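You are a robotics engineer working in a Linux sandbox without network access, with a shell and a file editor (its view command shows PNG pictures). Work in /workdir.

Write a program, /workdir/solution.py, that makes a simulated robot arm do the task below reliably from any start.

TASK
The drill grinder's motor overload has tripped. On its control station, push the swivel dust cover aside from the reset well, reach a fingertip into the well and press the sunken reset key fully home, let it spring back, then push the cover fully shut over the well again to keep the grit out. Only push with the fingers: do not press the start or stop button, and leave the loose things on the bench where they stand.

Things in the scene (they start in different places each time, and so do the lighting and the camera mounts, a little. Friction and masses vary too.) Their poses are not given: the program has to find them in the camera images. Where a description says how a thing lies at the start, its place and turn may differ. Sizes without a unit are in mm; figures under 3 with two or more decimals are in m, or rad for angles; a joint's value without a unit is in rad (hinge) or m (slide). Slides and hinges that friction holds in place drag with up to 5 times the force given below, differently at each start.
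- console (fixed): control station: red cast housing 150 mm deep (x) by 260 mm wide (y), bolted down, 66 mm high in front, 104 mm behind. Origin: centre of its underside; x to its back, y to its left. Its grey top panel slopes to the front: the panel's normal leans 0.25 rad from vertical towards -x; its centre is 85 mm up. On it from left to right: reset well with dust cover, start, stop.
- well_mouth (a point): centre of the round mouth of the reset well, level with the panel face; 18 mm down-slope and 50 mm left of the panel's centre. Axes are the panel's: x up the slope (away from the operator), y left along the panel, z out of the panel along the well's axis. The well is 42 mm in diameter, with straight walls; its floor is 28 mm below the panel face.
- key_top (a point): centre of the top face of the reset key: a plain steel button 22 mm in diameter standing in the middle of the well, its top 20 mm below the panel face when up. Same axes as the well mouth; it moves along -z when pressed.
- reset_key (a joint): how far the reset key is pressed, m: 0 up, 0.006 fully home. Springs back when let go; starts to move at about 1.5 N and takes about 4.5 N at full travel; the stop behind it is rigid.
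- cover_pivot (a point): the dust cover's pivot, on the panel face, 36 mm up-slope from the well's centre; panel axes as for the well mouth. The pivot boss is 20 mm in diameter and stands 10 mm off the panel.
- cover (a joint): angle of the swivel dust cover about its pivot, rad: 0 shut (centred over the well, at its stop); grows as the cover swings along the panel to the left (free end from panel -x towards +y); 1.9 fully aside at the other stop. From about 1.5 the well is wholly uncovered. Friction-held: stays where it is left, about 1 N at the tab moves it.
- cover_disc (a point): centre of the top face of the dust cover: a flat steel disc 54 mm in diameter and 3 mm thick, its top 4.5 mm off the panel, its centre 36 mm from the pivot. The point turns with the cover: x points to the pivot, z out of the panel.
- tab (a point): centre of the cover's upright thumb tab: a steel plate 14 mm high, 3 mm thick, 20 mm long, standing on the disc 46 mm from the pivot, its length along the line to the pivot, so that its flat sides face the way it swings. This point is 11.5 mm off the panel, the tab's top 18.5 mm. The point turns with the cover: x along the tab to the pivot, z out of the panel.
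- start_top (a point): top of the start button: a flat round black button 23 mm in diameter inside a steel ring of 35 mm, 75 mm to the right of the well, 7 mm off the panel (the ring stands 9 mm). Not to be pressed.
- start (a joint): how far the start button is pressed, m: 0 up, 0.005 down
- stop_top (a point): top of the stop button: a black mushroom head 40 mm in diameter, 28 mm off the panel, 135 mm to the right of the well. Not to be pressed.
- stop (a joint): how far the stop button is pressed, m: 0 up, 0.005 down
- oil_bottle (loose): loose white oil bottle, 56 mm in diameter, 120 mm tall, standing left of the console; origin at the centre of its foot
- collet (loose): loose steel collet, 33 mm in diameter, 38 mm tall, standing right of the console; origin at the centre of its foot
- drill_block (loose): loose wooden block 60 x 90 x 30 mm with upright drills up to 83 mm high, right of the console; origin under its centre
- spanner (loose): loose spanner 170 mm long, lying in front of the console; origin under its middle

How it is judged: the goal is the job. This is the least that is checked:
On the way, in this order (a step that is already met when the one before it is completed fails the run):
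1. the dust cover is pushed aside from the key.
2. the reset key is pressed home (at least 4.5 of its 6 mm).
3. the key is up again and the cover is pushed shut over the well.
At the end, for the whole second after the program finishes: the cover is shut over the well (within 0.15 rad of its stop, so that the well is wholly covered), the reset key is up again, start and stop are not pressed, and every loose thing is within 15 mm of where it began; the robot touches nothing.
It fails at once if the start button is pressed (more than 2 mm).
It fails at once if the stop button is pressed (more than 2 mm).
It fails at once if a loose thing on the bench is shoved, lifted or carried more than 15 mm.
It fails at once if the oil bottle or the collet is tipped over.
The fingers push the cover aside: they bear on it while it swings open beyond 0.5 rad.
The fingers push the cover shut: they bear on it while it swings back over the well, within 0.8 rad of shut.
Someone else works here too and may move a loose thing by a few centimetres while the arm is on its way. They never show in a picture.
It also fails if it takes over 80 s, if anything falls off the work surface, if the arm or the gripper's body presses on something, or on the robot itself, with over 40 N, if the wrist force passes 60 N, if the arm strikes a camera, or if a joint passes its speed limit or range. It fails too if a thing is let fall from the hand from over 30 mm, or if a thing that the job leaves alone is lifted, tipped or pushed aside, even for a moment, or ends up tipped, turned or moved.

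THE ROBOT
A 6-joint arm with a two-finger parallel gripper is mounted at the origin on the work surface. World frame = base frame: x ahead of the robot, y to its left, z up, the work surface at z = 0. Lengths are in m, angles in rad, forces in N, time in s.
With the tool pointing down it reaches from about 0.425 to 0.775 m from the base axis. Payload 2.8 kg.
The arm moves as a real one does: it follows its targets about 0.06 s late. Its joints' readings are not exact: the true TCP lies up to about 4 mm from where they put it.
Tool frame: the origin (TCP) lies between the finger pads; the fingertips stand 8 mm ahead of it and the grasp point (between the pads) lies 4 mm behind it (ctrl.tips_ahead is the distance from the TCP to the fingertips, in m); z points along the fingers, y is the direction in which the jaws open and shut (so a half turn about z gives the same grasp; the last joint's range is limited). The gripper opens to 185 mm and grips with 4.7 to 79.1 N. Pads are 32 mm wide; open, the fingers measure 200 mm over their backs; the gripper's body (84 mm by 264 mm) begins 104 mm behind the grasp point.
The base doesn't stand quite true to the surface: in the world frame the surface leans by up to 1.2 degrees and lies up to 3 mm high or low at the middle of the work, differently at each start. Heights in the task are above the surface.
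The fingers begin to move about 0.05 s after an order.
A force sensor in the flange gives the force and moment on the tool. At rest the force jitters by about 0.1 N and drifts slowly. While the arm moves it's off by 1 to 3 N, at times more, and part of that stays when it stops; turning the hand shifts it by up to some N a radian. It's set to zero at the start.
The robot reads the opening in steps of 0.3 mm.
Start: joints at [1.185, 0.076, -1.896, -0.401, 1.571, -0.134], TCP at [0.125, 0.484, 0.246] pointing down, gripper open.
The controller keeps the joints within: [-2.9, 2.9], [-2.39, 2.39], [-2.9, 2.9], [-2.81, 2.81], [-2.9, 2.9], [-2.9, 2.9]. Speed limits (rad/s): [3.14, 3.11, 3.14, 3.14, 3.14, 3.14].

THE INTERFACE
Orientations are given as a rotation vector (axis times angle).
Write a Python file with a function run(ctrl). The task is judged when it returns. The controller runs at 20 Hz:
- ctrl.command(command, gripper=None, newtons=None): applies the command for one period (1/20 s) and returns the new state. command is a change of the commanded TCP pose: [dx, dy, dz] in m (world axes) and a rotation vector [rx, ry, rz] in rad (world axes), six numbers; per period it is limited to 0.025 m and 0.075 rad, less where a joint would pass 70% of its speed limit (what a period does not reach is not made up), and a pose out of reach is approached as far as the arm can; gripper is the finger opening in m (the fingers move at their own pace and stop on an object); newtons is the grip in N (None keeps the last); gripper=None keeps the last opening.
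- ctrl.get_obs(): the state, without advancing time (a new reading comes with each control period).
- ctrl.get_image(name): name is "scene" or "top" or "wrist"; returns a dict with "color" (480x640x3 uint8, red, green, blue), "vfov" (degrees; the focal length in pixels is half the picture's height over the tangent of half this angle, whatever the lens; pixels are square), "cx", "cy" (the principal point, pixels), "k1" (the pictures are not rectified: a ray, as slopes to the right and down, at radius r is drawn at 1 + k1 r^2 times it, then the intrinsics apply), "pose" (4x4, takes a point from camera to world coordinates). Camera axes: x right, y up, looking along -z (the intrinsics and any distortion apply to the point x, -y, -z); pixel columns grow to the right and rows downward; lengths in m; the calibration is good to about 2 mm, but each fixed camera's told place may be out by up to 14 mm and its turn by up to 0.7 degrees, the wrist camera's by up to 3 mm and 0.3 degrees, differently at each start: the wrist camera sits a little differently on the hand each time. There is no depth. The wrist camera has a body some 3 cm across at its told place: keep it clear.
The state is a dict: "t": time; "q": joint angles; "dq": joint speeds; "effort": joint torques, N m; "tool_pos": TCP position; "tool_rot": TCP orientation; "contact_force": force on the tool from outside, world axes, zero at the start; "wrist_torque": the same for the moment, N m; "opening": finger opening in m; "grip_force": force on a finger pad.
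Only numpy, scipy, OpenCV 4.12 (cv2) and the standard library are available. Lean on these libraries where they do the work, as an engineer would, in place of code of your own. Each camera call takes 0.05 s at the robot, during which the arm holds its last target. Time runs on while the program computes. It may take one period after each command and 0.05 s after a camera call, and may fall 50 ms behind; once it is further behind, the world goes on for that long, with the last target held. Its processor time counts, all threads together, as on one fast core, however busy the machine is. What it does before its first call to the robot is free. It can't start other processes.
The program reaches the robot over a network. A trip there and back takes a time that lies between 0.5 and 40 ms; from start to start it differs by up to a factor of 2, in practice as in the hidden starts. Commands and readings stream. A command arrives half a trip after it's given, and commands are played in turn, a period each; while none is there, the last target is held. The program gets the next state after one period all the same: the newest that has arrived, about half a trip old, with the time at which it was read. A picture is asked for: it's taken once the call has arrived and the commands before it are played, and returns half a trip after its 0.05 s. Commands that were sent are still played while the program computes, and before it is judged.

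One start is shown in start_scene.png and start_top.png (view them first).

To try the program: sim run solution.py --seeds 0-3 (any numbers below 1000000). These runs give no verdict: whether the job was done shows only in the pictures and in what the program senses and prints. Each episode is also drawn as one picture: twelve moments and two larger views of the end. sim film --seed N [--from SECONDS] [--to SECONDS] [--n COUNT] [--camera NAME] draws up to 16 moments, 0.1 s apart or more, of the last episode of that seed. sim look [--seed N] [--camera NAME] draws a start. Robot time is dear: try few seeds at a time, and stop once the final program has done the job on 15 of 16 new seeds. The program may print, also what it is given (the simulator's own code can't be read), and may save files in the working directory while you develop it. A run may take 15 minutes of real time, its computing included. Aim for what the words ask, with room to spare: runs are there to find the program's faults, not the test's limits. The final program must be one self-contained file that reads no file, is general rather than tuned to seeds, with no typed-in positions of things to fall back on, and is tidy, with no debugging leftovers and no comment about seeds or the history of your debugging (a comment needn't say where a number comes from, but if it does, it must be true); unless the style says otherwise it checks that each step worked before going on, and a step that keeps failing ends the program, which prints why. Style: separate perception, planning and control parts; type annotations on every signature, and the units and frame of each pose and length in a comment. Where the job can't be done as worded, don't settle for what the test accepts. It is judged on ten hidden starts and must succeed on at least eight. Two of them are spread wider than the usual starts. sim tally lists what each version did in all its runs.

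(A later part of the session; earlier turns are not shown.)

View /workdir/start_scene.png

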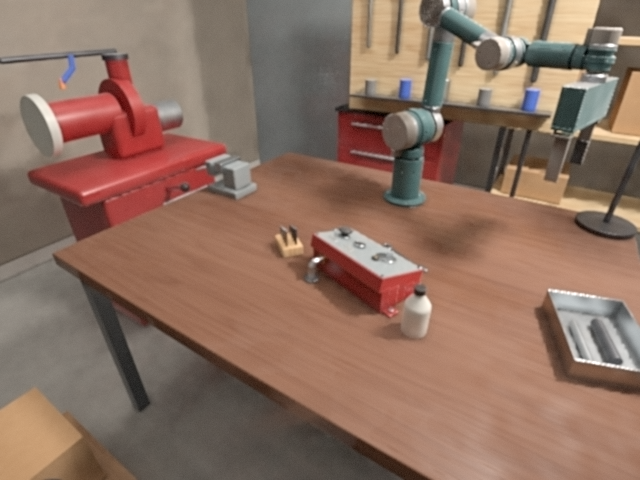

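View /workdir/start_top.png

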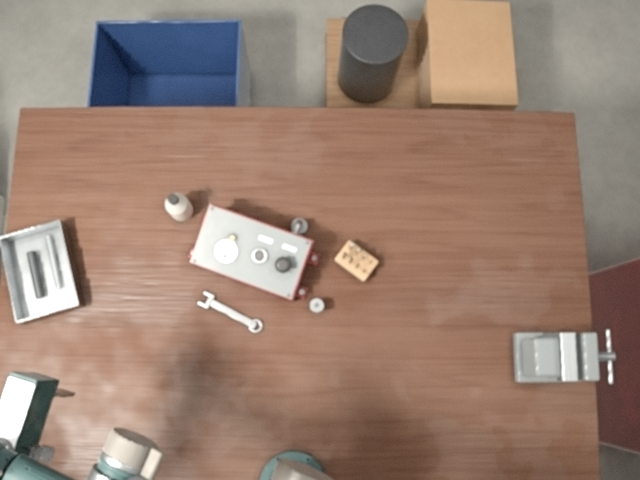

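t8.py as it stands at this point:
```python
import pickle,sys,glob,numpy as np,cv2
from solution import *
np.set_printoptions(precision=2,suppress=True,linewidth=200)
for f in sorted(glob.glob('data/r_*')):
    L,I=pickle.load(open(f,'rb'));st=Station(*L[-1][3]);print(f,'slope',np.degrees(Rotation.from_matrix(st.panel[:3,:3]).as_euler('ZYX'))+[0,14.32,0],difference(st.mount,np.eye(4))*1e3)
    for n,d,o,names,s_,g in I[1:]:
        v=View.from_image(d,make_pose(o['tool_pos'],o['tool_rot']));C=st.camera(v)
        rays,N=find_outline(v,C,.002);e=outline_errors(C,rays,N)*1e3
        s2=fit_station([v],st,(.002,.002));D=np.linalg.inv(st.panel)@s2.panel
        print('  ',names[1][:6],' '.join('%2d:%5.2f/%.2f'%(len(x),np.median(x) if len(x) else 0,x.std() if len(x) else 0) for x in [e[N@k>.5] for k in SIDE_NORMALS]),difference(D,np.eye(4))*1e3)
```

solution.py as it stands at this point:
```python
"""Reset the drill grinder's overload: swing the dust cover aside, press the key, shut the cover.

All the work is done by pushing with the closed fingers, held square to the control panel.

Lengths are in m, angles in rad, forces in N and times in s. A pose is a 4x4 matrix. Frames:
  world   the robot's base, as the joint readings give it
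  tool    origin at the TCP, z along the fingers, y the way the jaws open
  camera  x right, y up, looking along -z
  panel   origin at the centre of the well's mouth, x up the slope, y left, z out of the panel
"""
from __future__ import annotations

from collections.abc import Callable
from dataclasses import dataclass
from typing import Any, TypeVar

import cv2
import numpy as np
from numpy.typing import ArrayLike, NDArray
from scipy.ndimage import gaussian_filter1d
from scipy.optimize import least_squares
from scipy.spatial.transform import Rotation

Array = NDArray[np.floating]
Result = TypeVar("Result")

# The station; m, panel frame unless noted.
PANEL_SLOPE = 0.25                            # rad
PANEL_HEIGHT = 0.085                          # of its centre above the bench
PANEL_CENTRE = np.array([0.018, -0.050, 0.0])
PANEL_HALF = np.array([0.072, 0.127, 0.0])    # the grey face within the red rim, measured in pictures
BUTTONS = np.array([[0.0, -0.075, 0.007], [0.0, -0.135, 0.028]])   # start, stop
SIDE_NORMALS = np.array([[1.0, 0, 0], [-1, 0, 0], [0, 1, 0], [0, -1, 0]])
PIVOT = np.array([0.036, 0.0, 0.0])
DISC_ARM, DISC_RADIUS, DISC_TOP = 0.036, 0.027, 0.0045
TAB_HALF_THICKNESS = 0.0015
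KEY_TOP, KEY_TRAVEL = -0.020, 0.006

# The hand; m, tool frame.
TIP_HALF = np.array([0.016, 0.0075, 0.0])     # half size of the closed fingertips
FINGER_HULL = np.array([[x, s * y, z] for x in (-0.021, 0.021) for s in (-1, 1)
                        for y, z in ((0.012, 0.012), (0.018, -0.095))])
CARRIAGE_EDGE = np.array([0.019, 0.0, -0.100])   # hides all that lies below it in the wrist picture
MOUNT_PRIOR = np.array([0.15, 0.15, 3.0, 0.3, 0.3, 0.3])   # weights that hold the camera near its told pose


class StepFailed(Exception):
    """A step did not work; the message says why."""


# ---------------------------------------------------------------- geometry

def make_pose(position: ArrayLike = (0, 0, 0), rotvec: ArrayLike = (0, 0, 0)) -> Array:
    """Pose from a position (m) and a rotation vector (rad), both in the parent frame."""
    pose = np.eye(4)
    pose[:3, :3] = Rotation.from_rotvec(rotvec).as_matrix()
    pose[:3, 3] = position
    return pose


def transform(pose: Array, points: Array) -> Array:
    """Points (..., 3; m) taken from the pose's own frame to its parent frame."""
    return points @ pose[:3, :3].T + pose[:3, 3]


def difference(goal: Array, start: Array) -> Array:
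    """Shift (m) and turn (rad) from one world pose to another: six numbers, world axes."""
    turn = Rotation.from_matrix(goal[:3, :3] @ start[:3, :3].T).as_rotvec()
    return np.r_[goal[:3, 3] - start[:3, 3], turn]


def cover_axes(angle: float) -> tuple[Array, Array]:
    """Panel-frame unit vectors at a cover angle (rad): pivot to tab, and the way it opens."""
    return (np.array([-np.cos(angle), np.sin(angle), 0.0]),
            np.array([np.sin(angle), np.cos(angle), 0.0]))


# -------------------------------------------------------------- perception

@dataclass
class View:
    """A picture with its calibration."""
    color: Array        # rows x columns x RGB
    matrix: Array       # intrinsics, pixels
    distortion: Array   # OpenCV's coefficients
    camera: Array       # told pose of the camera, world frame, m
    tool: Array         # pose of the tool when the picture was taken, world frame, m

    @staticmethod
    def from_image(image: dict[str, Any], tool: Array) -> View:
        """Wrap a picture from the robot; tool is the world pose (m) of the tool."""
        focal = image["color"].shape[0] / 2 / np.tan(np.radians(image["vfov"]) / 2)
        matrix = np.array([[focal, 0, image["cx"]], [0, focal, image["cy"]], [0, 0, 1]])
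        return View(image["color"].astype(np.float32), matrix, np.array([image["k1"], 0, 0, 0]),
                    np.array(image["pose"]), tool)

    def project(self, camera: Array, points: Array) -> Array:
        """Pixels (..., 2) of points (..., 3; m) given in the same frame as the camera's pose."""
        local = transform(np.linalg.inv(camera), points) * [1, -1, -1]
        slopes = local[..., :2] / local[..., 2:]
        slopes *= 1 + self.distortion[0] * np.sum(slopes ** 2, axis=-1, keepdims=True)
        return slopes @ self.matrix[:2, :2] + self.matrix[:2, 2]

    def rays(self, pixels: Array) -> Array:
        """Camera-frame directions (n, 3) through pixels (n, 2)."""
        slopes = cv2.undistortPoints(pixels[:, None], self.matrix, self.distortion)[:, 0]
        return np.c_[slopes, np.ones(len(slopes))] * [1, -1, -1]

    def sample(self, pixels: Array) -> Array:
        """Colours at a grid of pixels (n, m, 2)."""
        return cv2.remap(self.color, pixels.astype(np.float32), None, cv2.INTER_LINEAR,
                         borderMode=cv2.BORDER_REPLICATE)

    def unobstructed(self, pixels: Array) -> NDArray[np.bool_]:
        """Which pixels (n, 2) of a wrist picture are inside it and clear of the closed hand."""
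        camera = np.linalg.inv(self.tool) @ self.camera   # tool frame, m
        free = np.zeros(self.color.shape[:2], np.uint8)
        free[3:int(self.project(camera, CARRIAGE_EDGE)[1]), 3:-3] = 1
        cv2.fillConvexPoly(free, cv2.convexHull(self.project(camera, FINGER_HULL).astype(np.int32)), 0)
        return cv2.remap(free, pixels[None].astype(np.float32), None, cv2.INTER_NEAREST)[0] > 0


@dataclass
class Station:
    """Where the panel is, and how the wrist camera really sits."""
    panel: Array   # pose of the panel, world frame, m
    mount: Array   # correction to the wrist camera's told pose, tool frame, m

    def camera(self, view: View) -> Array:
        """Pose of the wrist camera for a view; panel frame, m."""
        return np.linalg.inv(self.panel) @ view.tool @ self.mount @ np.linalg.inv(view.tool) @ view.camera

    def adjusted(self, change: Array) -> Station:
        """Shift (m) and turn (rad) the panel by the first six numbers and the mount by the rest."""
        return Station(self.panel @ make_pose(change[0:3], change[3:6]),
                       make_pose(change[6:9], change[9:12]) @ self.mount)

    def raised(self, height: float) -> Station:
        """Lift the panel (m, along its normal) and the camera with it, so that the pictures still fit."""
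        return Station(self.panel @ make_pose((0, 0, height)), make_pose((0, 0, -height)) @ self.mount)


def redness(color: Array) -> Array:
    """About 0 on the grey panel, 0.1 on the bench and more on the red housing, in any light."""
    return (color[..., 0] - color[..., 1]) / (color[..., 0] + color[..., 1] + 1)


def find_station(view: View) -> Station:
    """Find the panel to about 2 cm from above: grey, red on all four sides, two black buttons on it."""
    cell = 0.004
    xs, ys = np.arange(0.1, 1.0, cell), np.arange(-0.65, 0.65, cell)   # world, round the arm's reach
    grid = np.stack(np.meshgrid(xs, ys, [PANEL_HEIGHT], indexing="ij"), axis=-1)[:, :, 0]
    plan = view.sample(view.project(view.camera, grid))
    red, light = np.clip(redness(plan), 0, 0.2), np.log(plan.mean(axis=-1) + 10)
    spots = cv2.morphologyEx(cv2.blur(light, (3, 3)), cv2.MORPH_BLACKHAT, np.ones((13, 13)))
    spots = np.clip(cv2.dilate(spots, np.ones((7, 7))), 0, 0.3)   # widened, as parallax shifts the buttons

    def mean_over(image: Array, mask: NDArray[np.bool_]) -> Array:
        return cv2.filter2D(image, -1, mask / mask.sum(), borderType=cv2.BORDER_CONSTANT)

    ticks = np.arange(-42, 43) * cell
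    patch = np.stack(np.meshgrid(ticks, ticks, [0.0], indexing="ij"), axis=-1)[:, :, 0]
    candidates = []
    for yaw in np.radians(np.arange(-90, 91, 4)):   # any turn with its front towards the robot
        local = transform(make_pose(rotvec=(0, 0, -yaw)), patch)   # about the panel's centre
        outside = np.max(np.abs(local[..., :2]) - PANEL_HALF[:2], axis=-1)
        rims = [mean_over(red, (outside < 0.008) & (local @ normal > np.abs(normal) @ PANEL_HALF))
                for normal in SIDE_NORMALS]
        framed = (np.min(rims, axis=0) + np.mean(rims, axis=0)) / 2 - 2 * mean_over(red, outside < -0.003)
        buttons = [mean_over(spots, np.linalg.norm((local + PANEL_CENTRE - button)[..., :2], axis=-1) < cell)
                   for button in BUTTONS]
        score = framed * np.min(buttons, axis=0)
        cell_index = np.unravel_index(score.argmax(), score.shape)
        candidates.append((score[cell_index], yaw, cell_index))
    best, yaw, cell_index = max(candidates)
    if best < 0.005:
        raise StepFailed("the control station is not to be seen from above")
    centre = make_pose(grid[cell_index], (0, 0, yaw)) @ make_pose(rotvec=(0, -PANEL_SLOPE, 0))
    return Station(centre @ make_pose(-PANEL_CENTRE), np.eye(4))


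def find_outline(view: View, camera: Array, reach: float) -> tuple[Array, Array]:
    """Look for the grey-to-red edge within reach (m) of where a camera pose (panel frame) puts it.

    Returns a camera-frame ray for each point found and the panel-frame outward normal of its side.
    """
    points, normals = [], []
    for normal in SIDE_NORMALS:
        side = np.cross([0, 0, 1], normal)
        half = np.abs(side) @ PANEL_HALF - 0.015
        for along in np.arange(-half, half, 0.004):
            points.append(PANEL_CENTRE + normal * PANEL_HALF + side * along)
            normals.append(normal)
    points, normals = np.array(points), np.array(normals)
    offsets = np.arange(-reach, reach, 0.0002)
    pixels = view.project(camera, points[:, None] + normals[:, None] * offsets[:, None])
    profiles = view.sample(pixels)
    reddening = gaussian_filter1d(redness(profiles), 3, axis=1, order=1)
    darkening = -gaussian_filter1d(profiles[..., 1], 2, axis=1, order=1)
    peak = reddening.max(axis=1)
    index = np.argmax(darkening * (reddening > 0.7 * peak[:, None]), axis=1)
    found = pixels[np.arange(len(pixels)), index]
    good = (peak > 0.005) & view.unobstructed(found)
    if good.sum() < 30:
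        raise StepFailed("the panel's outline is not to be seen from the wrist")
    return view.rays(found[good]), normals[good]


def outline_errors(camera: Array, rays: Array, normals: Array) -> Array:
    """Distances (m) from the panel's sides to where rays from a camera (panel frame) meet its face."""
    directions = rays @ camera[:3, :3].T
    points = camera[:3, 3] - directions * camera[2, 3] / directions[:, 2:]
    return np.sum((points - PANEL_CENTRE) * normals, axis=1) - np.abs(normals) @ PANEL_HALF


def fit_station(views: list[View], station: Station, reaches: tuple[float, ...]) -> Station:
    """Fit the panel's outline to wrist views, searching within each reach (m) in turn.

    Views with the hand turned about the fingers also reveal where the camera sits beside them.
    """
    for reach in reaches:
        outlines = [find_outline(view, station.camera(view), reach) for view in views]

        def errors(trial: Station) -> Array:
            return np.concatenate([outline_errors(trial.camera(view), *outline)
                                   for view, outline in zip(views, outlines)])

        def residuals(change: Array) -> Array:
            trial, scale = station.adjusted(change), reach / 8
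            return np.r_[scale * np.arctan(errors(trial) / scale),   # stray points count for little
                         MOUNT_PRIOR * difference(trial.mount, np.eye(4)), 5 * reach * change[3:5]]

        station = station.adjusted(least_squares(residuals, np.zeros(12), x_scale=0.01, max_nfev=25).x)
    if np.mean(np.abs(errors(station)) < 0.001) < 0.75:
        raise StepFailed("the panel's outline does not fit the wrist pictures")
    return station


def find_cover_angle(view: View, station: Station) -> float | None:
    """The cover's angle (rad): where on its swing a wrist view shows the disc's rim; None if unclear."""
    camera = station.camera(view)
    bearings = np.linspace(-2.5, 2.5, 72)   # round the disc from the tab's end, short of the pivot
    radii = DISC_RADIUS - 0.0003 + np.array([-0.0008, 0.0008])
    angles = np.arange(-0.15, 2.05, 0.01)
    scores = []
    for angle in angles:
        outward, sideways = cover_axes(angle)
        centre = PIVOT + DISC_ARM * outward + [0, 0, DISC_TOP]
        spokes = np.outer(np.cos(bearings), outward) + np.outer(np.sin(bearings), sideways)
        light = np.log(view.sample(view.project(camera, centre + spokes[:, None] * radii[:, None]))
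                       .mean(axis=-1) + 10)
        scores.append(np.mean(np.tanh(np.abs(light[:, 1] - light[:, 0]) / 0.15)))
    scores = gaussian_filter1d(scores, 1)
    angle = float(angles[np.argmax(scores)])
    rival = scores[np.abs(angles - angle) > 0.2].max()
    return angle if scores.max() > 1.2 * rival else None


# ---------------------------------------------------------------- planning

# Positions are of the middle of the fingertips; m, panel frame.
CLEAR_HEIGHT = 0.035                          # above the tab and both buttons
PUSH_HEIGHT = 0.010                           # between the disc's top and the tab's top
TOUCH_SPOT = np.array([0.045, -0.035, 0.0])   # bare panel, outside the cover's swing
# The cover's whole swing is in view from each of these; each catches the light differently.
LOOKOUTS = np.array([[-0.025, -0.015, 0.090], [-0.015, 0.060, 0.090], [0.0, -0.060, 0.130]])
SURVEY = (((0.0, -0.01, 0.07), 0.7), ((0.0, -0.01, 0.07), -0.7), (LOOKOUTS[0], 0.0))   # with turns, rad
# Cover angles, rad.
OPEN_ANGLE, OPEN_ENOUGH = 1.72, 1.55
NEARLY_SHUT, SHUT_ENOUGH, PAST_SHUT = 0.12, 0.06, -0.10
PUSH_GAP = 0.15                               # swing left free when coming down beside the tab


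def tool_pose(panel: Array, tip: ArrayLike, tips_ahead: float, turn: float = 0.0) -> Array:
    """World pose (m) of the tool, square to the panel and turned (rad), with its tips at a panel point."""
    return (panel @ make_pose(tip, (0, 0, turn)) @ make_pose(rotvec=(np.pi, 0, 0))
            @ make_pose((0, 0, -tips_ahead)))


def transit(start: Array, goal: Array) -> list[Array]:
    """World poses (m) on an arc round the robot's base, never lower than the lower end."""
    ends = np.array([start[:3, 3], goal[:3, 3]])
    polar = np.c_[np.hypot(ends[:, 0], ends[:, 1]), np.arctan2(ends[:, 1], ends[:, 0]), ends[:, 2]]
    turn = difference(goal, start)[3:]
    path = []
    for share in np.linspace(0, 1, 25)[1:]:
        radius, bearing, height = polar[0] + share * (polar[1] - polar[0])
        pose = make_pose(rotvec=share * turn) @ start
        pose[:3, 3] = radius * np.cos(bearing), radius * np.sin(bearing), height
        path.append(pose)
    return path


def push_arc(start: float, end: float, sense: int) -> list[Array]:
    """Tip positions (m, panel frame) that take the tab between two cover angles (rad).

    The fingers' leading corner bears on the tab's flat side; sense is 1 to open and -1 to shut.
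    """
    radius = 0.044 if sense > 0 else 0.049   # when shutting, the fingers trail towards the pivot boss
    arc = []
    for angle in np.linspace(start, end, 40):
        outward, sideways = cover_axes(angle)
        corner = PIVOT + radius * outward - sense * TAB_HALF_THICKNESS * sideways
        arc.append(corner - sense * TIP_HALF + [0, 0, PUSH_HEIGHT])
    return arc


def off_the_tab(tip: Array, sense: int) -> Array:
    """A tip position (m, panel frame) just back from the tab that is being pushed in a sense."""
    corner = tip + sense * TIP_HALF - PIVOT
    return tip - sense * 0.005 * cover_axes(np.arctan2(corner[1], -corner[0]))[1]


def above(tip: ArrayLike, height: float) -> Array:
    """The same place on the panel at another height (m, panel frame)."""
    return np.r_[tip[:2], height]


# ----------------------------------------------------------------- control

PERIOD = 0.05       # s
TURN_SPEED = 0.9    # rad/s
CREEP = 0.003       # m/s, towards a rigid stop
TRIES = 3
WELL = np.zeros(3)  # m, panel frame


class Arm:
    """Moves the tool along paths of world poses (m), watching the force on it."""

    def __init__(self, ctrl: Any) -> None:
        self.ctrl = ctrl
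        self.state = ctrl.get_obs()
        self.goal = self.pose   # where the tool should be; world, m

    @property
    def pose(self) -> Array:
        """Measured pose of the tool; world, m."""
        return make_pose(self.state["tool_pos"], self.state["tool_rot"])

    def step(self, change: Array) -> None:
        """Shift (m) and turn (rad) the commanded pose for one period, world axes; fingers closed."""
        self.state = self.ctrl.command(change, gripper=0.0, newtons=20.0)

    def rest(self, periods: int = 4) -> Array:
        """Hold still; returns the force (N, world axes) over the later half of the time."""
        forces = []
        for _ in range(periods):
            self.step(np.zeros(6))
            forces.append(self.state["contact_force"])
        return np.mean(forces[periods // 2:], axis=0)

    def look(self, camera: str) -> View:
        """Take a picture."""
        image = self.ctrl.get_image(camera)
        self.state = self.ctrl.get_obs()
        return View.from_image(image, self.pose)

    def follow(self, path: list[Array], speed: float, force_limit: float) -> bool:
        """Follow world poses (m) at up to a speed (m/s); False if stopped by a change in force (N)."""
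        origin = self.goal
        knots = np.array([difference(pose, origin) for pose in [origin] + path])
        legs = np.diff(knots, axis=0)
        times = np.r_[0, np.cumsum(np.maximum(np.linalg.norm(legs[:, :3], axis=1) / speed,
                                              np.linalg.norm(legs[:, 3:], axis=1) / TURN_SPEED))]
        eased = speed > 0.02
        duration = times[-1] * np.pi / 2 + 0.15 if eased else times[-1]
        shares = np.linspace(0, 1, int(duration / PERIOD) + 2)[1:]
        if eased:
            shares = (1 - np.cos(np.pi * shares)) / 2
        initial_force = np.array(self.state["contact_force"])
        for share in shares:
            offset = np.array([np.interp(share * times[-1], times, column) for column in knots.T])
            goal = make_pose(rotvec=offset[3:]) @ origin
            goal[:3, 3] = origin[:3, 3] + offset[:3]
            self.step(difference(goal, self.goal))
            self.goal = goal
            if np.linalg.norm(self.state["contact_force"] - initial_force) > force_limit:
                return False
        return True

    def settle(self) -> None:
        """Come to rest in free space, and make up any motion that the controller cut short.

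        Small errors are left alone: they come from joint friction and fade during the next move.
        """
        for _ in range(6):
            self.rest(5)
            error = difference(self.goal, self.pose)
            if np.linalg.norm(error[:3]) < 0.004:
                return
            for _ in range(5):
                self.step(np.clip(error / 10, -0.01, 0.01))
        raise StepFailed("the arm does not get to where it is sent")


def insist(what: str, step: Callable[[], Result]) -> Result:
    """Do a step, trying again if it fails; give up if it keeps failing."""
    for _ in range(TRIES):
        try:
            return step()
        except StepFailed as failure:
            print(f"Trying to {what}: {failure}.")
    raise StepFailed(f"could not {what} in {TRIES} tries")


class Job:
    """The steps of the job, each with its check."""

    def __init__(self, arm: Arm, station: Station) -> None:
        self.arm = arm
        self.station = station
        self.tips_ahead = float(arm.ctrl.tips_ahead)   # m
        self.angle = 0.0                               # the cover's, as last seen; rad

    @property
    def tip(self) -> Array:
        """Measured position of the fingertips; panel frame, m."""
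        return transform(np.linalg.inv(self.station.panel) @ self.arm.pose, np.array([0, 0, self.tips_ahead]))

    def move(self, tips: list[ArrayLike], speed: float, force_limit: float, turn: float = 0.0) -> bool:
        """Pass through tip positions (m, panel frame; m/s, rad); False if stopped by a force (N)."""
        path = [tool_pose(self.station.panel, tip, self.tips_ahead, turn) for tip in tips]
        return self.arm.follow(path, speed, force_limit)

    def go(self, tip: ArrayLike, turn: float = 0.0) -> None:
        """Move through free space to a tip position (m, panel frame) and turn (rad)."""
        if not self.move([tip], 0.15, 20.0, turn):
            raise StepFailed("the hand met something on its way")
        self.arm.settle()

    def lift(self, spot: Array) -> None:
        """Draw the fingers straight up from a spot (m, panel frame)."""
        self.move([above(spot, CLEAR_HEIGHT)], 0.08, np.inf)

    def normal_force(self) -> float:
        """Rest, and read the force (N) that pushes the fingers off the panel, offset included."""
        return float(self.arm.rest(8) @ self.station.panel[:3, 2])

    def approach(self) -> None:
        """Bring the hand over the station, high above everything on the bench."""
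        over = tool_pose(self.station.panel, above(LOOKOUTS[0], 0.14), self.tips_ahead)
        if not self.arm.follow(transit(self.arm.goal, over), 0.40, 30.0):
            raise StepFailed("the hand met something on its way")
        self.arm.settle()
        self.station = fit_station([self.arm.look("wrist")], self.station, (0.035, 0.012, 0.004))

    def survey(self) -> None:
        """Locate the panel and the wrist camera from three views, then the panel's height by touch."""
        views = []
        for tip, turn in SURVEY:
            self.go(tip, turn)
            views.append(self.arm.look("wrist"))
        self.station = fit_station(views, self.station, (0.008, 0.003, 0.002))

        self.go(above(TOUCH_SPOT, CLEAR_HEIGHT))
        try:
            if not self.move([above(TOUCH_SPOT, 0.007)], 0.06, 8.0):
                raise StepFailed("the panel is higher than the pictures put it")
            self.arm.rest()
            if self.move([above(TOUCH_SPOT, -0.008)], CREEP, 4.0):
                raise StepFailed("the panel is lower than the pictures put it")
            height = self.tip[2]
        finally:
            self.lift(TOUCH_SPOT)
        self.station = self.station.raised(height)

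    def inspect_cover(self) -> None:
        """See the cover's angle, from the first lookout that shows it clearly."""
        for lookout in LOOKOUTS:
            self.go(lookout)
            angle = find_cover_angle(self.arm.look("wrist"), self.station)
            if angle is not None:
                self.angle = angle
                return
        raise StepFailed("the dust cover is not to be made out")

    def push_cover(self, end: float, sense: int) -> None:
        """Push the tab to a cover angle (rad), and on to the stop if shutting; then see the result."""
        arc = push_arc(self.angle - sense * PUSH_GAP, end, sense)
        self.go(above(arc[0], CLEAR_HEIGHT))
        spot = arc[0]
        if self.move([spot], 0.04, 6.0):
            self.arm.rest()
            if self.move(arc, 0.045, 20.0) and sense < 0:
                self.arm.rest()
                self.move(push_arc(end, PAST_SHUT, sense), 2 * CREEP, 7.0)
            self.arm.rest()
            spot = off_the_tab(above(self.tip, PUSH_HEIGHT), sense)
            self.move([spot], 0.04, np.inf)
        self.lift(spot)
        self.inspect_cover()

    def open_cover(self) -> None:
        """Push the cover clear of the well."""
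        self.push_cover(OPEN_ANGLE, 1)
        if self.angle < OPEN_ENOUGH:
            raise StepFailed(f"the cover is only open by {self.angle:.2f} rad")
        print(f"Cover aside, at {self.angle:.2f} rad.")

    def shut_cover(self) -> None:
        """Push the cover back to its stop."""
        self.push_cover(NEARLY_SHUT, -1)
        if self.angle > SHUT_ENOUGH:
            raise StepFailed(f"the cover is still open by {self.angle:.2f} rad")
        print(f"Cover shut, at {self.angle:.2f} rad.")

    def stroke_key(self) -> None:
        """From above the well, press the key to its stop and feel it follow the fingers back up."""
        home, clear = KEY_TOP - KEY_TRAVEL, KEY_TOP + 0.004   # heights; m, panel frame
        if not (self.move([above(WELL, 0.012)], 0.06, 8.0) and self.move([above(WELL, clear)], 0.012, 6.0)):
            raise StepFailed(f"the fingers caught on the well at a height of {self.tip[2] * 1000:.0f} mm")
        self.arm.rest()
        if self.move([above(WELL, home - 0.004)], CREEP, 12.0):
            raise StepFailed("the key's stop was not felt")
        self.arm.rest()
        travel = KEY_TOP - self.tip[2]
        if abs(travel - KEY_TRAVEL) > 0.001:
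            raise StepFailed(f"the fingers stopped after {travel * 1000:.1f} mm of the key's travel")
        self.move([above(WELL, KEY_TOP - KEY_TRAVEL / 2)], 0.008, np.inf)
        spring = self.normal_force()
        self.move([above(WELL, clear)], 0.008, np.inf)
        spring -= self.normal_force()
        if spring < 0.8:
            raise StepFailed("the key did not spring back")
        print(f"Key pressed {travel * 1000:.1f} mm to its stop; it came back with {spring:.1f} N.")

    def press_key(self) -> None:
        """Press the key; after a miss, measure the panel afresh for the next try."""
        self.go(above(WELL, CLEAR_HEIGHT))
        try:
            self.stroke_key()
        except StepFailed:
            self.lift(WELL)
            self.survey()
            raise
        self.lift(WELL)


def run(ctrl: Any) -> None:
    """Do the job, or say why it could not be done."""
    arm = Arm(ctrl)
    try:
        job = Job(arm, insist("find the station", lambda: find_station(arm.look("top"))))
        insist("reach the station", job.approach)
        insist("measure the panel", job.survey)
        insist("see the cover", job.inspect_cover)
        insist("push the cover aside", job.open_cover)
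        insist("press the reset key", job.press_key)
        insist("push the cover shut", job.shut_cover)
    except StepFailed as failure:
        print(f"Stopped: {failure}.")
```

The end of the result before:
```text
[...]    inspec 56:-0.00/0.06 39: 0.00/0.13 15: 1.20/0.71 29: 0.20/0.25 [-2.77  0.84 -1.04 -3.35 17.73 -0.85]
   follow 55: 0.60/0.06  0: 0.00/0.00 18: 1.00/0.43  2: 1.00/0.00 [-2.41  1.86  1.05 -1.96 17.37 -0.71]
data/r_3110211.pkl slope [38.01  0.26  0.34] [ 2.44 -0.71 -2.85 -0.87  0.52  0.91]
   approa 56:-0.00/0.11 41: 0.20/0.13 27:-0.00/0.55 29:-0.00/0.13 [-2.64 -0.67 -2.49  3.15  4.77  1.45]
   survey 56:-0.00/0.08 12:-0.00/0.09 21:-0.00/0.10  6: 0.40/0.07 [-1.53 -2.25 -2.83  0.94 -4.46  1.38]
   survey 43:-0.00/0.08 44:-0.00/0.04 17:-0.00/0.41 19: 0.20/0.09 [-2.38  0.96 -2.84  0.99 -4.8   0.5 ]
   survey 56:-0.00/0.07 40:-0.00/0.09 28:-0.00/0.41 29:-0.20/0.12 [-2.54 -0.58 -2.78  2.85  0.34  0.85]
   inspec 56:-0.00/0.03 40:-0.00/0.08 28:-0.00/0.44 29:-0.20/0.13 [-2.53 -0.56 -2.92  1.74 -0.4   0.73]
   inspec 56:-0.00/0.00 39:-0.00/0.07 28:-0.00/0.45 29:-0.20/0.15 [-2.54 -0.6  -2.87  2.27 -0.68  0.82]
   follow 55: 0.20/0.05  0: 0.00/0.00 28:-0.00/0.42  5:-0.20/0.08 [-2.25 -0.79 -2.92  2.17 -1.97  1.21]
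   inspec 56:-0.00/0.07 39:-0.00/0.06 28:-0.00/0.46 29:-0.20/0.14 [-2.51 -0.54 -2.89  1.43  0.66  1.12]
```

```bash
cd /workdir; cat > t9.py <<'E'
import pickle,sys,glob,numpy as np,cv2
from solution import *
np.set_printoptions(precision=2,suppress=True,linewidth=200)
rows=[]
for f in ['14856219','3110211']:
    L,I=pickle.load(open(f'data/r_{f}.pkl','rb'));st=Station(*L[-1][3]);row=[]
    for n,d,o,names,s_,g in I[1:5]:
        v=View.from_image(d,make_pose(o['tool_pos'],o['tool_rot']));C=st.camera(v)
        X,Y=np.meshgrid(np.linspace(.095,-.06,700),np.linspace(.087,.067,200),indexing='ij')
        im=v.sample(v.project(C,np.stack([X,Y,0*X],-1))).astype(np.uint8)
        rays,N=find_outline(v,C,.003);r=rays@C[:3,:3].T;P=C[:3,3]-r*C[2,3]/r[:,2:]
        for p in P[N[:,1]>.5]: cv2.circle(im,(int((.087-p[1])*1e4),int((.095-p[0])/.155*700)),2,(0,255,0),-1)
        row.append(im)
    rows+=row
cv2.imwrite('m.png',np.hstack(rows)[...,::-1])
E
python3 t9.py
```

View /workdir/m.png

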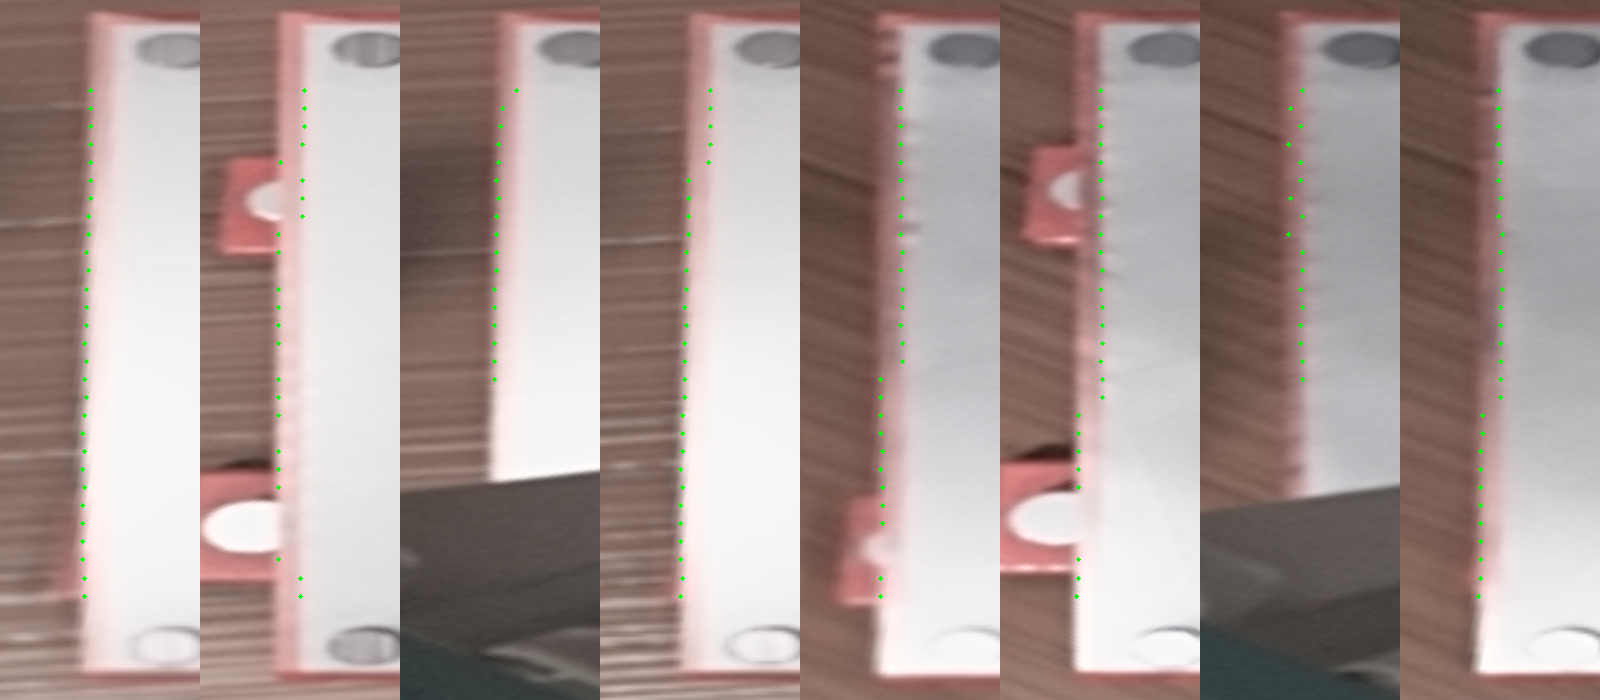

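```bash
cd /workdir; cp solution.py v1.py; python3 - <<'E'
s=open('solution.py').read()
s=s.replace('''    good = (peak > 0.005) & view.unobstructed(found)
''','''    # Where glare bleaches the rim, the edge found is the rim's outer one, with no red band beyond it.
    beyond = offsets[index, None] + [0.0013, 0.006]
    colors = view.sample(view.project(camera, points[:, None] + normals[:, None] * beyond[..., None]))
    on_rim, past_rim = (colors[..., 0] - colors[..., 1]).T
    good = (peak > 0.005) & (on_rim > 1.3 * past_rim) & view.unobstructed(found)
''')
s=s.replace('''

# ---------------------------------------------------------------- planning''','''

def find_key_touch(heights: Array, forces: Array) -> float:
    """Height (m, panel frame) at which a slow descent met the key's spring, from its normal forces (N)."""
    load = median_filter(forces, 5) - np.median(forces[:10])
    return float(heights[np.flatnonzero(load < 0.8)[-1]])


# ---------------------------------------------------------------- planning''')
s=s.replace("import gaussian_filter1d","import gaussian_filter1d, median_filter")
s=s.replace('''        self.goal = self.pose   # where the tool should be; world, m
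''','''        self.goal = self.pose                   # where the tool should be; world, m
        self.trace: list[dict[str, Any]] = []   # the states since the latest path began
''')
s=s.replace('''newtons=20.0)
''','''newtons=20.0)
        self.trace.append(self.state)
''')
s=s.replace('''        origin = self.goal
''','''        origin, self.trace = self.goal, []
''')
a=s.index("    def stroke_key");b=s.index("def run(")
s=s[:a]+'''    def stroke_key(self) -> None:
        """From just above the key, press it to its stop and feel it follow the fingers back up."""
        home = KEY_TOP - KEY_TRAVEL   # height; m, panel frame
        self.arm.rest()
        if self.move([above(WELL, home - 0.004)], CREEP, 12.0):
            raise StepFailed("the key's stop was not felt")
        normal, stop = self.station.panel[:3, 2], self.tip[2]
        heights = np.array([state["tool_pos"] - self.arm.pose[:3, 3] for state in self.arm.trace]) @ normal
        forces = np.array([state["contact_force"] for state in self.arm.trace]) @ normal
        travel = find_key_touch(stop + heights, forces) - stop
        if travel < KEY_TRAVEL - 0.001 or stop > home + 0.0025:
            raise StepFailed(f"the fingers stopped {-stop * 1000:.1f} mm deep, "
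                             f"after {travel * 1000:.1f} mm of the key's travel")
        self.arm.rest()
        self.move([above(WELL, stop + KEY_TRAVEL / 3)], 0.008, np.inf)
        spring = self.normal_force()
        self.move([above(WELL, stop + KEY_TRAVEL + 0.003)], 0.008, np.inf)
        spring -= self.normal_force()
        if spring < 0.8:
            raise StepFailed("the key did not spring back")
        print(f"Key pressed {travel * 1000:.1f} mm to its stop, {-stop * 1000:.1f} mm deep; "
              f"it came back with {spring:.1f} N.")

    def press_key(self) -> None:
        """Reach into the well and press the key; after a miss, measure the panel afresh for the next try."""
        self.go(above(WELL, CLEAR_HEIGHT))
        if not (self.move([above(WELL, 0.012)], 0.06, 8.0)
                and self.move([above(WELL, KEY_TOP + 0.004)], 0.012, 6.0)):
            height = self.tip[2]
            self.lift(WELL)
            self.survey()
            raise StepFailed(f"the fingers caught on the well at a height of {height * 1000:.0f} mm")
        try:
            self.stroke_key()
        finally:
            self.lift(WELL)


'''+s[b:]
open('solution.py','w').write(s)
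E
cat > t10.py <<'E'
import pickle,sys,glob,numpy as np,cv2
from solution import *
np.set_printoptions(precision=2,suppress=True,linewidth=200)
for f in sorted(glob.glob('data/r_*')):
    L,I=pickle.load(open(f,'rb'));old=Station(*L[-1][3])
    V=[View.from_image(d,make_pose(o['tool_pos'],o['tool_rot'])) for n,d,o,*_ in I]
    s0=fit_station(V[1:2],find_station(V[0]),(.035,.012,.004));print(f,'first',difference(np.linalg.inv(old.panel)@s0.panel,np.eye(4))*1e3)
    for vs in (V[2:5],V[1:5]):
        st=fit_station(vs,s0,(.008,.003,.002));print('  ',difference(np.linalg.inv(old.panel)@st.panel,np.eye(4))*1e3,difference(st.mount,np.eye(4))*1e3)
    for v in V[1:5]:
        C=st.camera(v);rays,N=find_outline(v,C,.003);e=outline_errors(C,rays,N)*1e3
        print('     ',' '.join('%2d:%5.2f/%.2f'%(len(x),np.mean(x) if len(x) else 0,x.std() if len(x) else 0) for x in [e[N@k>.5] for k in SIDE_NORMALS]))
    S=[(o,n) for c,o,n,*_ in L if 'stroke_key' in n];i=[k for k,(o,n) in enumerate(S) if n[1]=='rest'];tr=[o for o,n in S[i[3]+1:i[4]]]
    nn=old.panel[:3,2];h=np.array([o['tool_pos']-old.panel[:3,3] for o in tr])@nn-.008;F=np.array([o['contact_force'] for o in tr])@nn
    print('   travel',(find_key_touch(h,F)-h[-1])*1e3,h[-1]*1e3)
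E
python3 t10.py
```

```text
data/r_14788400.pkl first [ 2.69 -0.04 -0.71 -3.42  4.18  0.72]
   [ 0.01 -0.01 -0.84  0.    0.15 -0.04] [-2.46 -0.26  0.   -0.1  -0.26  0.18]
   [ 0.04  0.03 -0.84 -0.69  1.53  0.13] [-2.36 -0.29 -0.   -0.47 -1.16  0.05]
      56: 0.27/0.25 42: 0.25/0.24 29:-0.08/0.12 29:-0.13/0.14
      56:-0.03/0.08 13:-0.00/0.14 19:-0.05/0.09  7: 1.40/0.11
      43: 0.00/0.12 45: 0.06/0.16 16:-0.09/0.10 19:-0.07/0.12
      56: 0.10/0.19 40: 0.09/0.13 29:-0.06/0.10 29:-0.10/0.12
   travel 6.175358572432995 -26.080446336597916
data/r_14789780.pkl first [0.48 0.25 1.13 1.24 3.27 0.25]
   [-0.01  0.01  1.17 -0.09 -0.26 -0.01] [-0.25  0.13 -0.   -0.4   0.11  0.36]
   [ 0.08 -0.01  1.14  0.04  3.29  0.06] [-0.06  0.08  0.   -0.99 -1.61  0.45]
      56: 0.06/0.10 38:-0.04/0.10 25:-0.03/0.07 29:-0.10/0.15
      56: 0.01/0.08 13:-0.02/0.05 21:-0.00/0.00  6: 1.73/0.15
      43: 0.04/0.08 45: 0.06/0.09 17:-0.00/0.00 19: 0.06/0.09
      56:-0.06/0.09 40: 0.05/0.09 29:-0.02/0.08 29:-0.03/0.12
   travel 6.227074717490625 -25.89821151682616
data/r_14856219.pkl first [-2.94  0.75 -1.05 -2.12 17.56 -0.73]
   [-0.16 -0.48 -0.78 -1.19 15.89 -0.88] [ 2.49  1.07  0.   -0.31  0.83  0.32]
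   [-0.23 -0.46 -0.81 -2.43 15.06 -1.53] [ 2.28  1.05 -0.01 -0.73  2.39  0.9 ]
      56:-0.09/0.10 40:-0.01/0.05  5: 1.92/0.10 29:-0.07/0.18
      56: 0.01/0.05 12:-0.03/0.07  6: 0.37/0.82  4: 0.65/0.22
      42: 0.03/0.07 44:-0.01/0.04 11: 1.42/0.46 19: 0.09/0.10
      56:-0.01/0.05 40:-0.01/0.04  9: 0.91/1.07 29:-0.01/0.13
   travel 6.252931951419301 -25.33497541221555
data/r_3110211.pkl first [-2.63 -0.65 -2.37  3.86  4.54  1.11]
   [-0.05  0.01 -2.86  0.2   0.02 -0.01] [ 2.37 -0.7   0.   -0.81  0.64  0.86]
   [-0.06  0.01 -2.8  -0.43 -1.04  0.04] [ 2.28 -0.7   0.   -0.83  1.78  0.95]
      56: 0.03/0.07 41: 0.16/0.15 20: 0.54/0.94 29:-0.03/0.15
      56: 0.02/0.07 12:-0.07/0.09 10:-0.12/0.10  6: 0.20/0.00
      43: 0.02/0.07 42:-0.01/0.04 17: 0.15/0.51 19: 0.12/0.10
      56:-0.00/0.07 40: 0.02/0.09 16: 0.17/0.49 28:-0.23/0.12
   travel 6.163923682636706 -26.205141063627405
```

```bash
cd /workdir; sim run solution.py --seeds 1009 | grep -v drawn; sim run solution.py --seeds 2000-2004 | grep -v drawn
```

```text
seed 1009: ran (48.28 s, 1.18 s of it while the program computed)
  peaks (forces smoothed over 0.04 s; joint_speed as a share of its limit): {'wrist_N': 19.78, 'joint_speed': 0.27}
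  printed:
    Cover aside, at 1.73 rad.
    Key pressed 6.2 mm to its stop, 25.9 mm deep; it came back with 3.6 N.
    Cover shut, at 0.00 rad.
1 run
seed 2000: ran (48.92 s, 1.13 s of it while the program computed)
  peaks (forces smoothed over 0.04 s; joint_speed as a share of its limit): {'wrist_N': 19.04, 'joint_speed': 0.27}
  printed:
    Cover aside, at 1.73 rad.
    Key pressed 6.2 mm to its stop, 25.7 mm deep; it came back with 3.5 N.
    Cover shut, at 0.00 rad.
seed 2001: ran (48.66 s, 1.12 s of it while the program computed)
  peaks (forces smoothed over 0.04 s; joint_speed as a share of its limit): {'wrist_N': 19.15, 'joint_speed': 0.27}
  printed:
    Cover aside, at 1.74 rad.
    Key pressed 6.2 mm to its stop, 26.0 mm deep; it came back with 2.8 N.
    Cover shut, at -0.01 rad.
seed 2002: ran (48.78 s, 1.16 s of it while the program computed)
  peaks (forces smoothed over 0.04 s; joint_speed as a share of its limit): {'wrist_N': 16.61, 'joint_speed': 0.27}
  printed:
    Cover aside, at 1.74 rad.
    Key pressed 6.1 mm to its stop, 25.9 mm deep; it came back with 3.0 N.
    Cover shut, at -0.01 rad.
seed 2003: ran (46.56 s, 1.18 s of it while the program computed)
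  peaks (forces smoothed over 0.04 s; joint_speed as a share of its limit): {'wrist_N': 22.06, 'joint_speed': 0.33}
  printed:
    Cover aside, at 1.75 rad.
    Key pressed 6.2 mm to its stop, 25.6 mm deep; it came back with 3.3 N.
    Cover shut, at -0.01 rad.
seed 2004: ran (47.9 s, 1.02 s of it while the program computed)
  peaks (forces smoothed over 0.04 s; joint_speed as a share of its limit): {'wrist_N': 19.18, 'joint_speed': 0.27}
  printed:
    Cover aside, at 1.74 rad.
    Key pressed 6.1 mm to its stop, 25.8 mm deep; it came back with 3.6 N.
    Cover shut, at 0.00 rad.
5 run
```

```bash
cd /workdir; sim run solution.py --seeds 2005-2010 | grep -v drawn
```

```text
seed 2005: ran (49.23 s, 1.15 s of it while the program computed)
  peaks (forces smoothed over 0.04 s; joint_speed as a share of its limit): {'wrist_N': 20.74, 'joint_speed': 0.27}
  printed:
    Cover aside, at 1.74 rad.
    Key pressed 6.2 mm to its stop, 26.0 mm deep; it came back with 3.8 N.
    Cover shut, at -0.01 rad.
seed 2006: ran (49.94 s, 1.08 s of it while the program computed)
  peaks (forces smoothed over 0.04 s; joint_speed as a share of its limit): {'wrist_N': 16.33, 'joint_speed': 0.27}
  printed:
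    Cover aside, at 1.73 rad.
    Key pressed 6.3 mm to its stop, 26.0 mm deep; it came back with 3.6 N.
    Cover shut, at -0.01 rad.
seed 2007: ran (49.29 s, 1.18 s of it while the program computed)
  peaks (forces smoothed over 0.04 s; joint_speed as a share of its limit): {'wrist_N': 16.4, 'joint_speed': 0.27}
  printed:
    Cover aside, at 1.72 rad.
    Key pressed 6.2 mm to its stop, 25.9 mm deep; it came back with 3.7 N.
    Cover shut, at 0.04 rad.
seed 2008: ran (49.48 s, 1.11 s of it while the program computed)
  peaks (forces smoothed over 0.04 s; joint_speed as a share of its limit): {'wrist_N': 18.58, 'joint_speed': 0.27}
  printed:
    Cover aside, at 1.74 rad.
    Key pressed 6.2 mm to its stop, 25.7 mm deep; it came back with 3.7 N.
    Cover shut, at 0.00 rad.
seed 2009: ran (48.85 s, 1.2 s of it while the program computed)
  peaks (forces smoothed over 0.04 s; joint_speed as a share of its limit): {'wrist_N': 20.46, 'joint_speed': 0.27}
  printed:
    Cover aside, at 1.74 rad.
    Key pressed 6.3 mm to its stop, 26.0 mm deep; it came back with 3.8 N.
    Cover shut, at -0.01 rad.
seed 2010: ran (48.17 s, 1.12 s of it while the program computed)
  peaks (forces smoothed over 0.04 s; joint_speed as a share of its limit): {'wrist_N': 21.82, 'joint_speed': 0.27}
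  printed:
    Cover aside, at 1.66 rad.
    Key pressed 6.2 mm to its stop, 25.8 mm deep; it came back with 3.6 N.
    Cover shut, at 0.00 rad.
6 run
```

```bash
cd /workdir; sim run solution.py --seeds 2011-2015 | grep -v drawn; python3 - <<'E'
import cv2,glob,numpy as np
T=[]
for s in range(2000,2016):
    im=cv2.imread(glob.glob(f'pics/film_*_{s}.png')[0]);a=im[675:,:600][:330].copy();cv2.putText(a,str(s),(5,25),0,1,(0,255,255),2);T.append(cv2.resize(a,None,fx=.8,fy=.8,interpolation=cv2.INTER_AREA))
cv2.imwrite('m.png',np.vstack([np.hstack(T[i:i+4]) for i in range(0,16,4)]))
E
sim film --seed 2007 --from 42 --to 48 --n 12 --camera wrist; sim tally
```

View /workdir/m.png

```text
seed 2011: ran (48.98 s, 1.2 s of it while the program computed)
  peaks (forces smoothed over 0.04 s; joint_speed as a share of its limit): {'wrist_N': 21.64, 'joint_speed': 0.27}
  printed:
    Cover aside, at 1.72 rad.
    Key pressed 6.3 mm to its stop, 25.9 mm deep; it came back with 3.4 N.
    Cover shut, at -0.01 rad.
seed 2012: ran (49.33 s, 1.12 s of it while the program computed)
  peaks (forces smoothed over 0.04 s; joint_speed as a share of its limit): {'wrist_N': 21.67, 'joint_speed': 0.27}
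  printed:
    Cover aside, at 1.75 rad.
    Key pressed 6.2 mm to its stop, 26.0 mm deep; it came back with 3.6 N.
    Cover shut, at -0.01 rad.
seed 2013: ran (48.51 s, 1.04 s of it while the program computed)
  peaks (forces smoothed over 0.04 s; joint_speed as a share of its limit): {'wrist_N': 19.24, 'joint_speed': 0.27}
  printed:
    Cover aside, at 1.73 rad.
    Key pressed 6.3 mm to its stop, 26.0 mm deep; it came back with 3.5 N.
    Cover shut, at 0.00 rad.
seed 2014: ran (47.53 s, 1.17 s of it while the program computed)
  peaks (forces smoothed over 0.04 s; joint_speed as a share of its limit): {'wrist_N': 18.8, 'joint_speed': 0.27}
  printed:
    Cover aside, at 1.68 rad.
    Key pressed 6.2 mm to its stop, 25.7 mm deep; it came back with 3.4 N.
    Cover shut, at -0.01 rad.
seed 2015: ran (48.98 s, 1.1 s of it while the program computed)
  peaks (forces smoothed over 0.04 s; joint_speed as a share of its limit): {'wrist_N': 19.88, 'joint_speed': 0.28}
  printed:
    Cover aside, at 1.75 rad.
    Key pressed 6.1 mm to its stop, 25.8 mm deep; it came back with 3.5 N.
    Cover shut, at -0.01 rad.
5 run
picture: /workdir/pics/part_0_2007.png
version 1, e0.py: 1 runs, on seeds 1; peak wrist force 0 N, highest fall 0 mm, largest shift of a thing to be left alone 0 mm
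version 2, e1.py: 2 runs, on seeds 1-2; peak wrist force 4 N, highest fall 0 mm, largest shift of a thing to be left alone 0 mm
version 3, dev.py: 1 runs, on seeds 2; peak wrist force 27 N, highest fall 0 mm, largest shift of a thing to be left alone 0 mm
version 4, dev.py: 4 runs, on seeds 18,35,41,44; peak wrist force 21 N, highest fall 0 mm, largest shift of a thing to be left alone 0 mm
version 5, dev.py: 2 runs, on seeds 12,33; peak wrist force 21 N, highest fall 0 mm, largest shift of a thing to be left alone 0 mm
version 6, solution.py: 10 runs, on seeds 1000-1009; peak wrist force 22 N, highest fall 0 mm, largest shift of a thing to be left alone 0 mm
version 7, dev.py: 1 runs, on seeds 1009; peak wrist force 20 N, highest fall 0 mm, largest shift of a thing to be left alone 0 mm
version 8, solution.py as it stands: 17 runs, on seeds 1009,2000-2015; peak wrist force 22 N, highest fall 0 mm, largest shift of a thing to be left alone 0 mm
```

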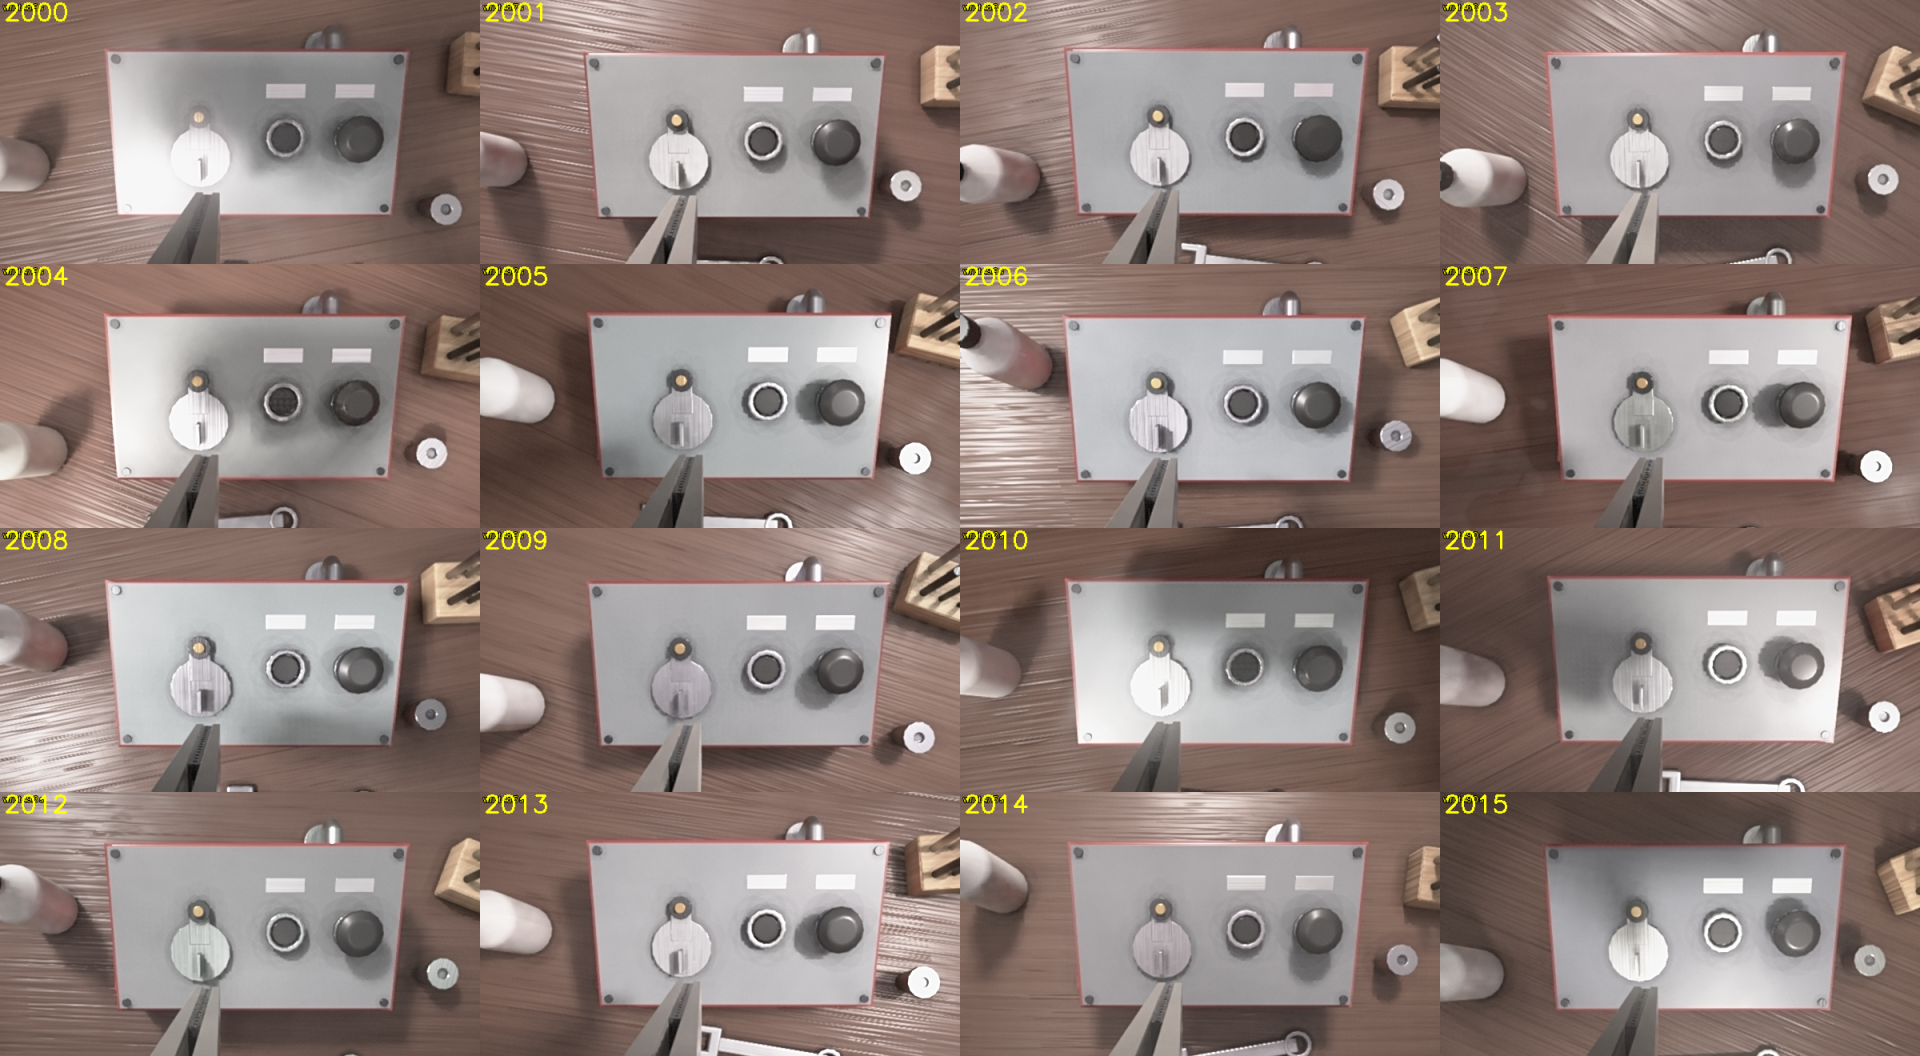

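```bash
cd /workdir; python3 - <<'E'
import cv2,glob,numpy as np
T=[cv2.resize(cv2.imread(glob.glob(f'pics/film_*_{s}.png')[0])[795:925,195:305],None,fx=5,fy=5,interpolation=cv2.INTER_CUBIC) for s in (2007,2009,2013)]
cv2.imwrite('m.png',np.hstack(T))
E
grep -n "open(\|seed\|pickle" solution.py; awk 'length>112' solution.py
```

View /workdir/m.png

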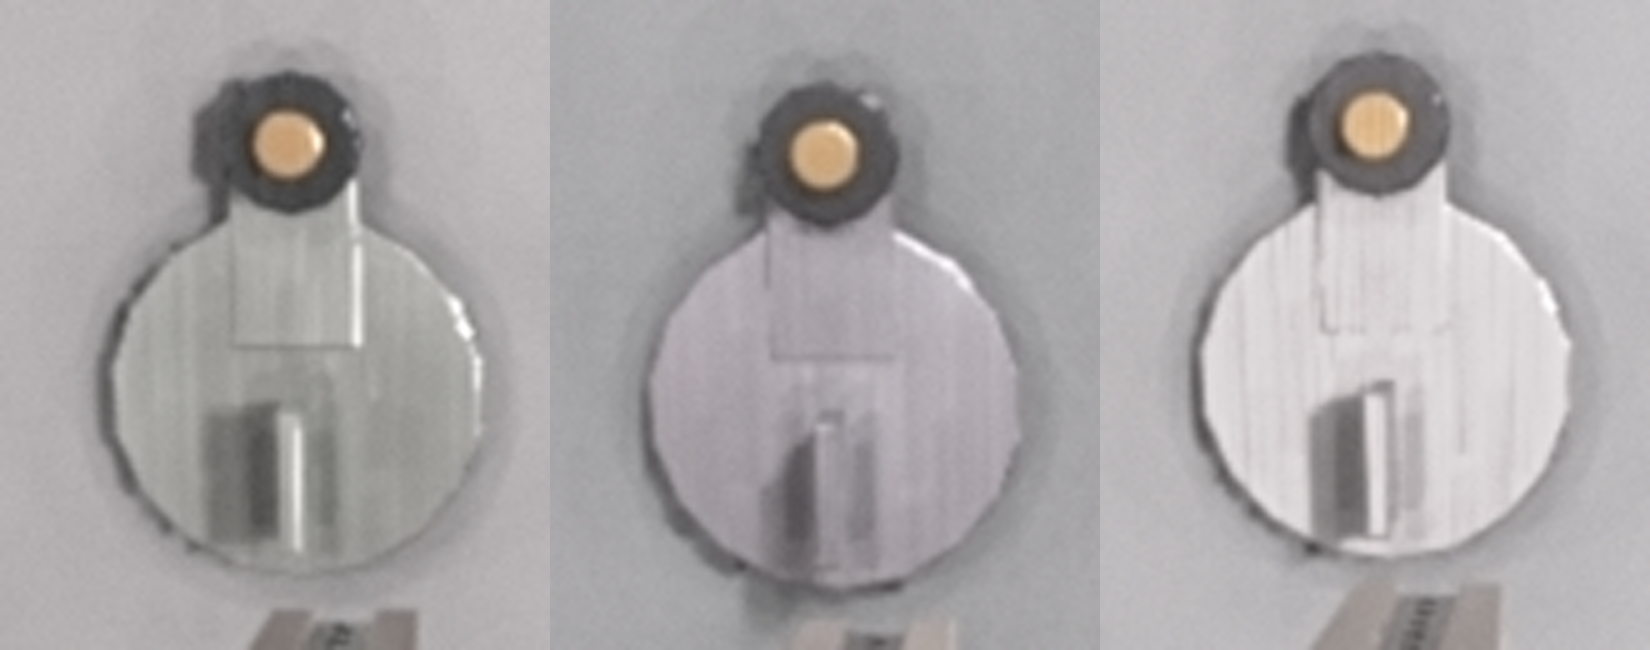

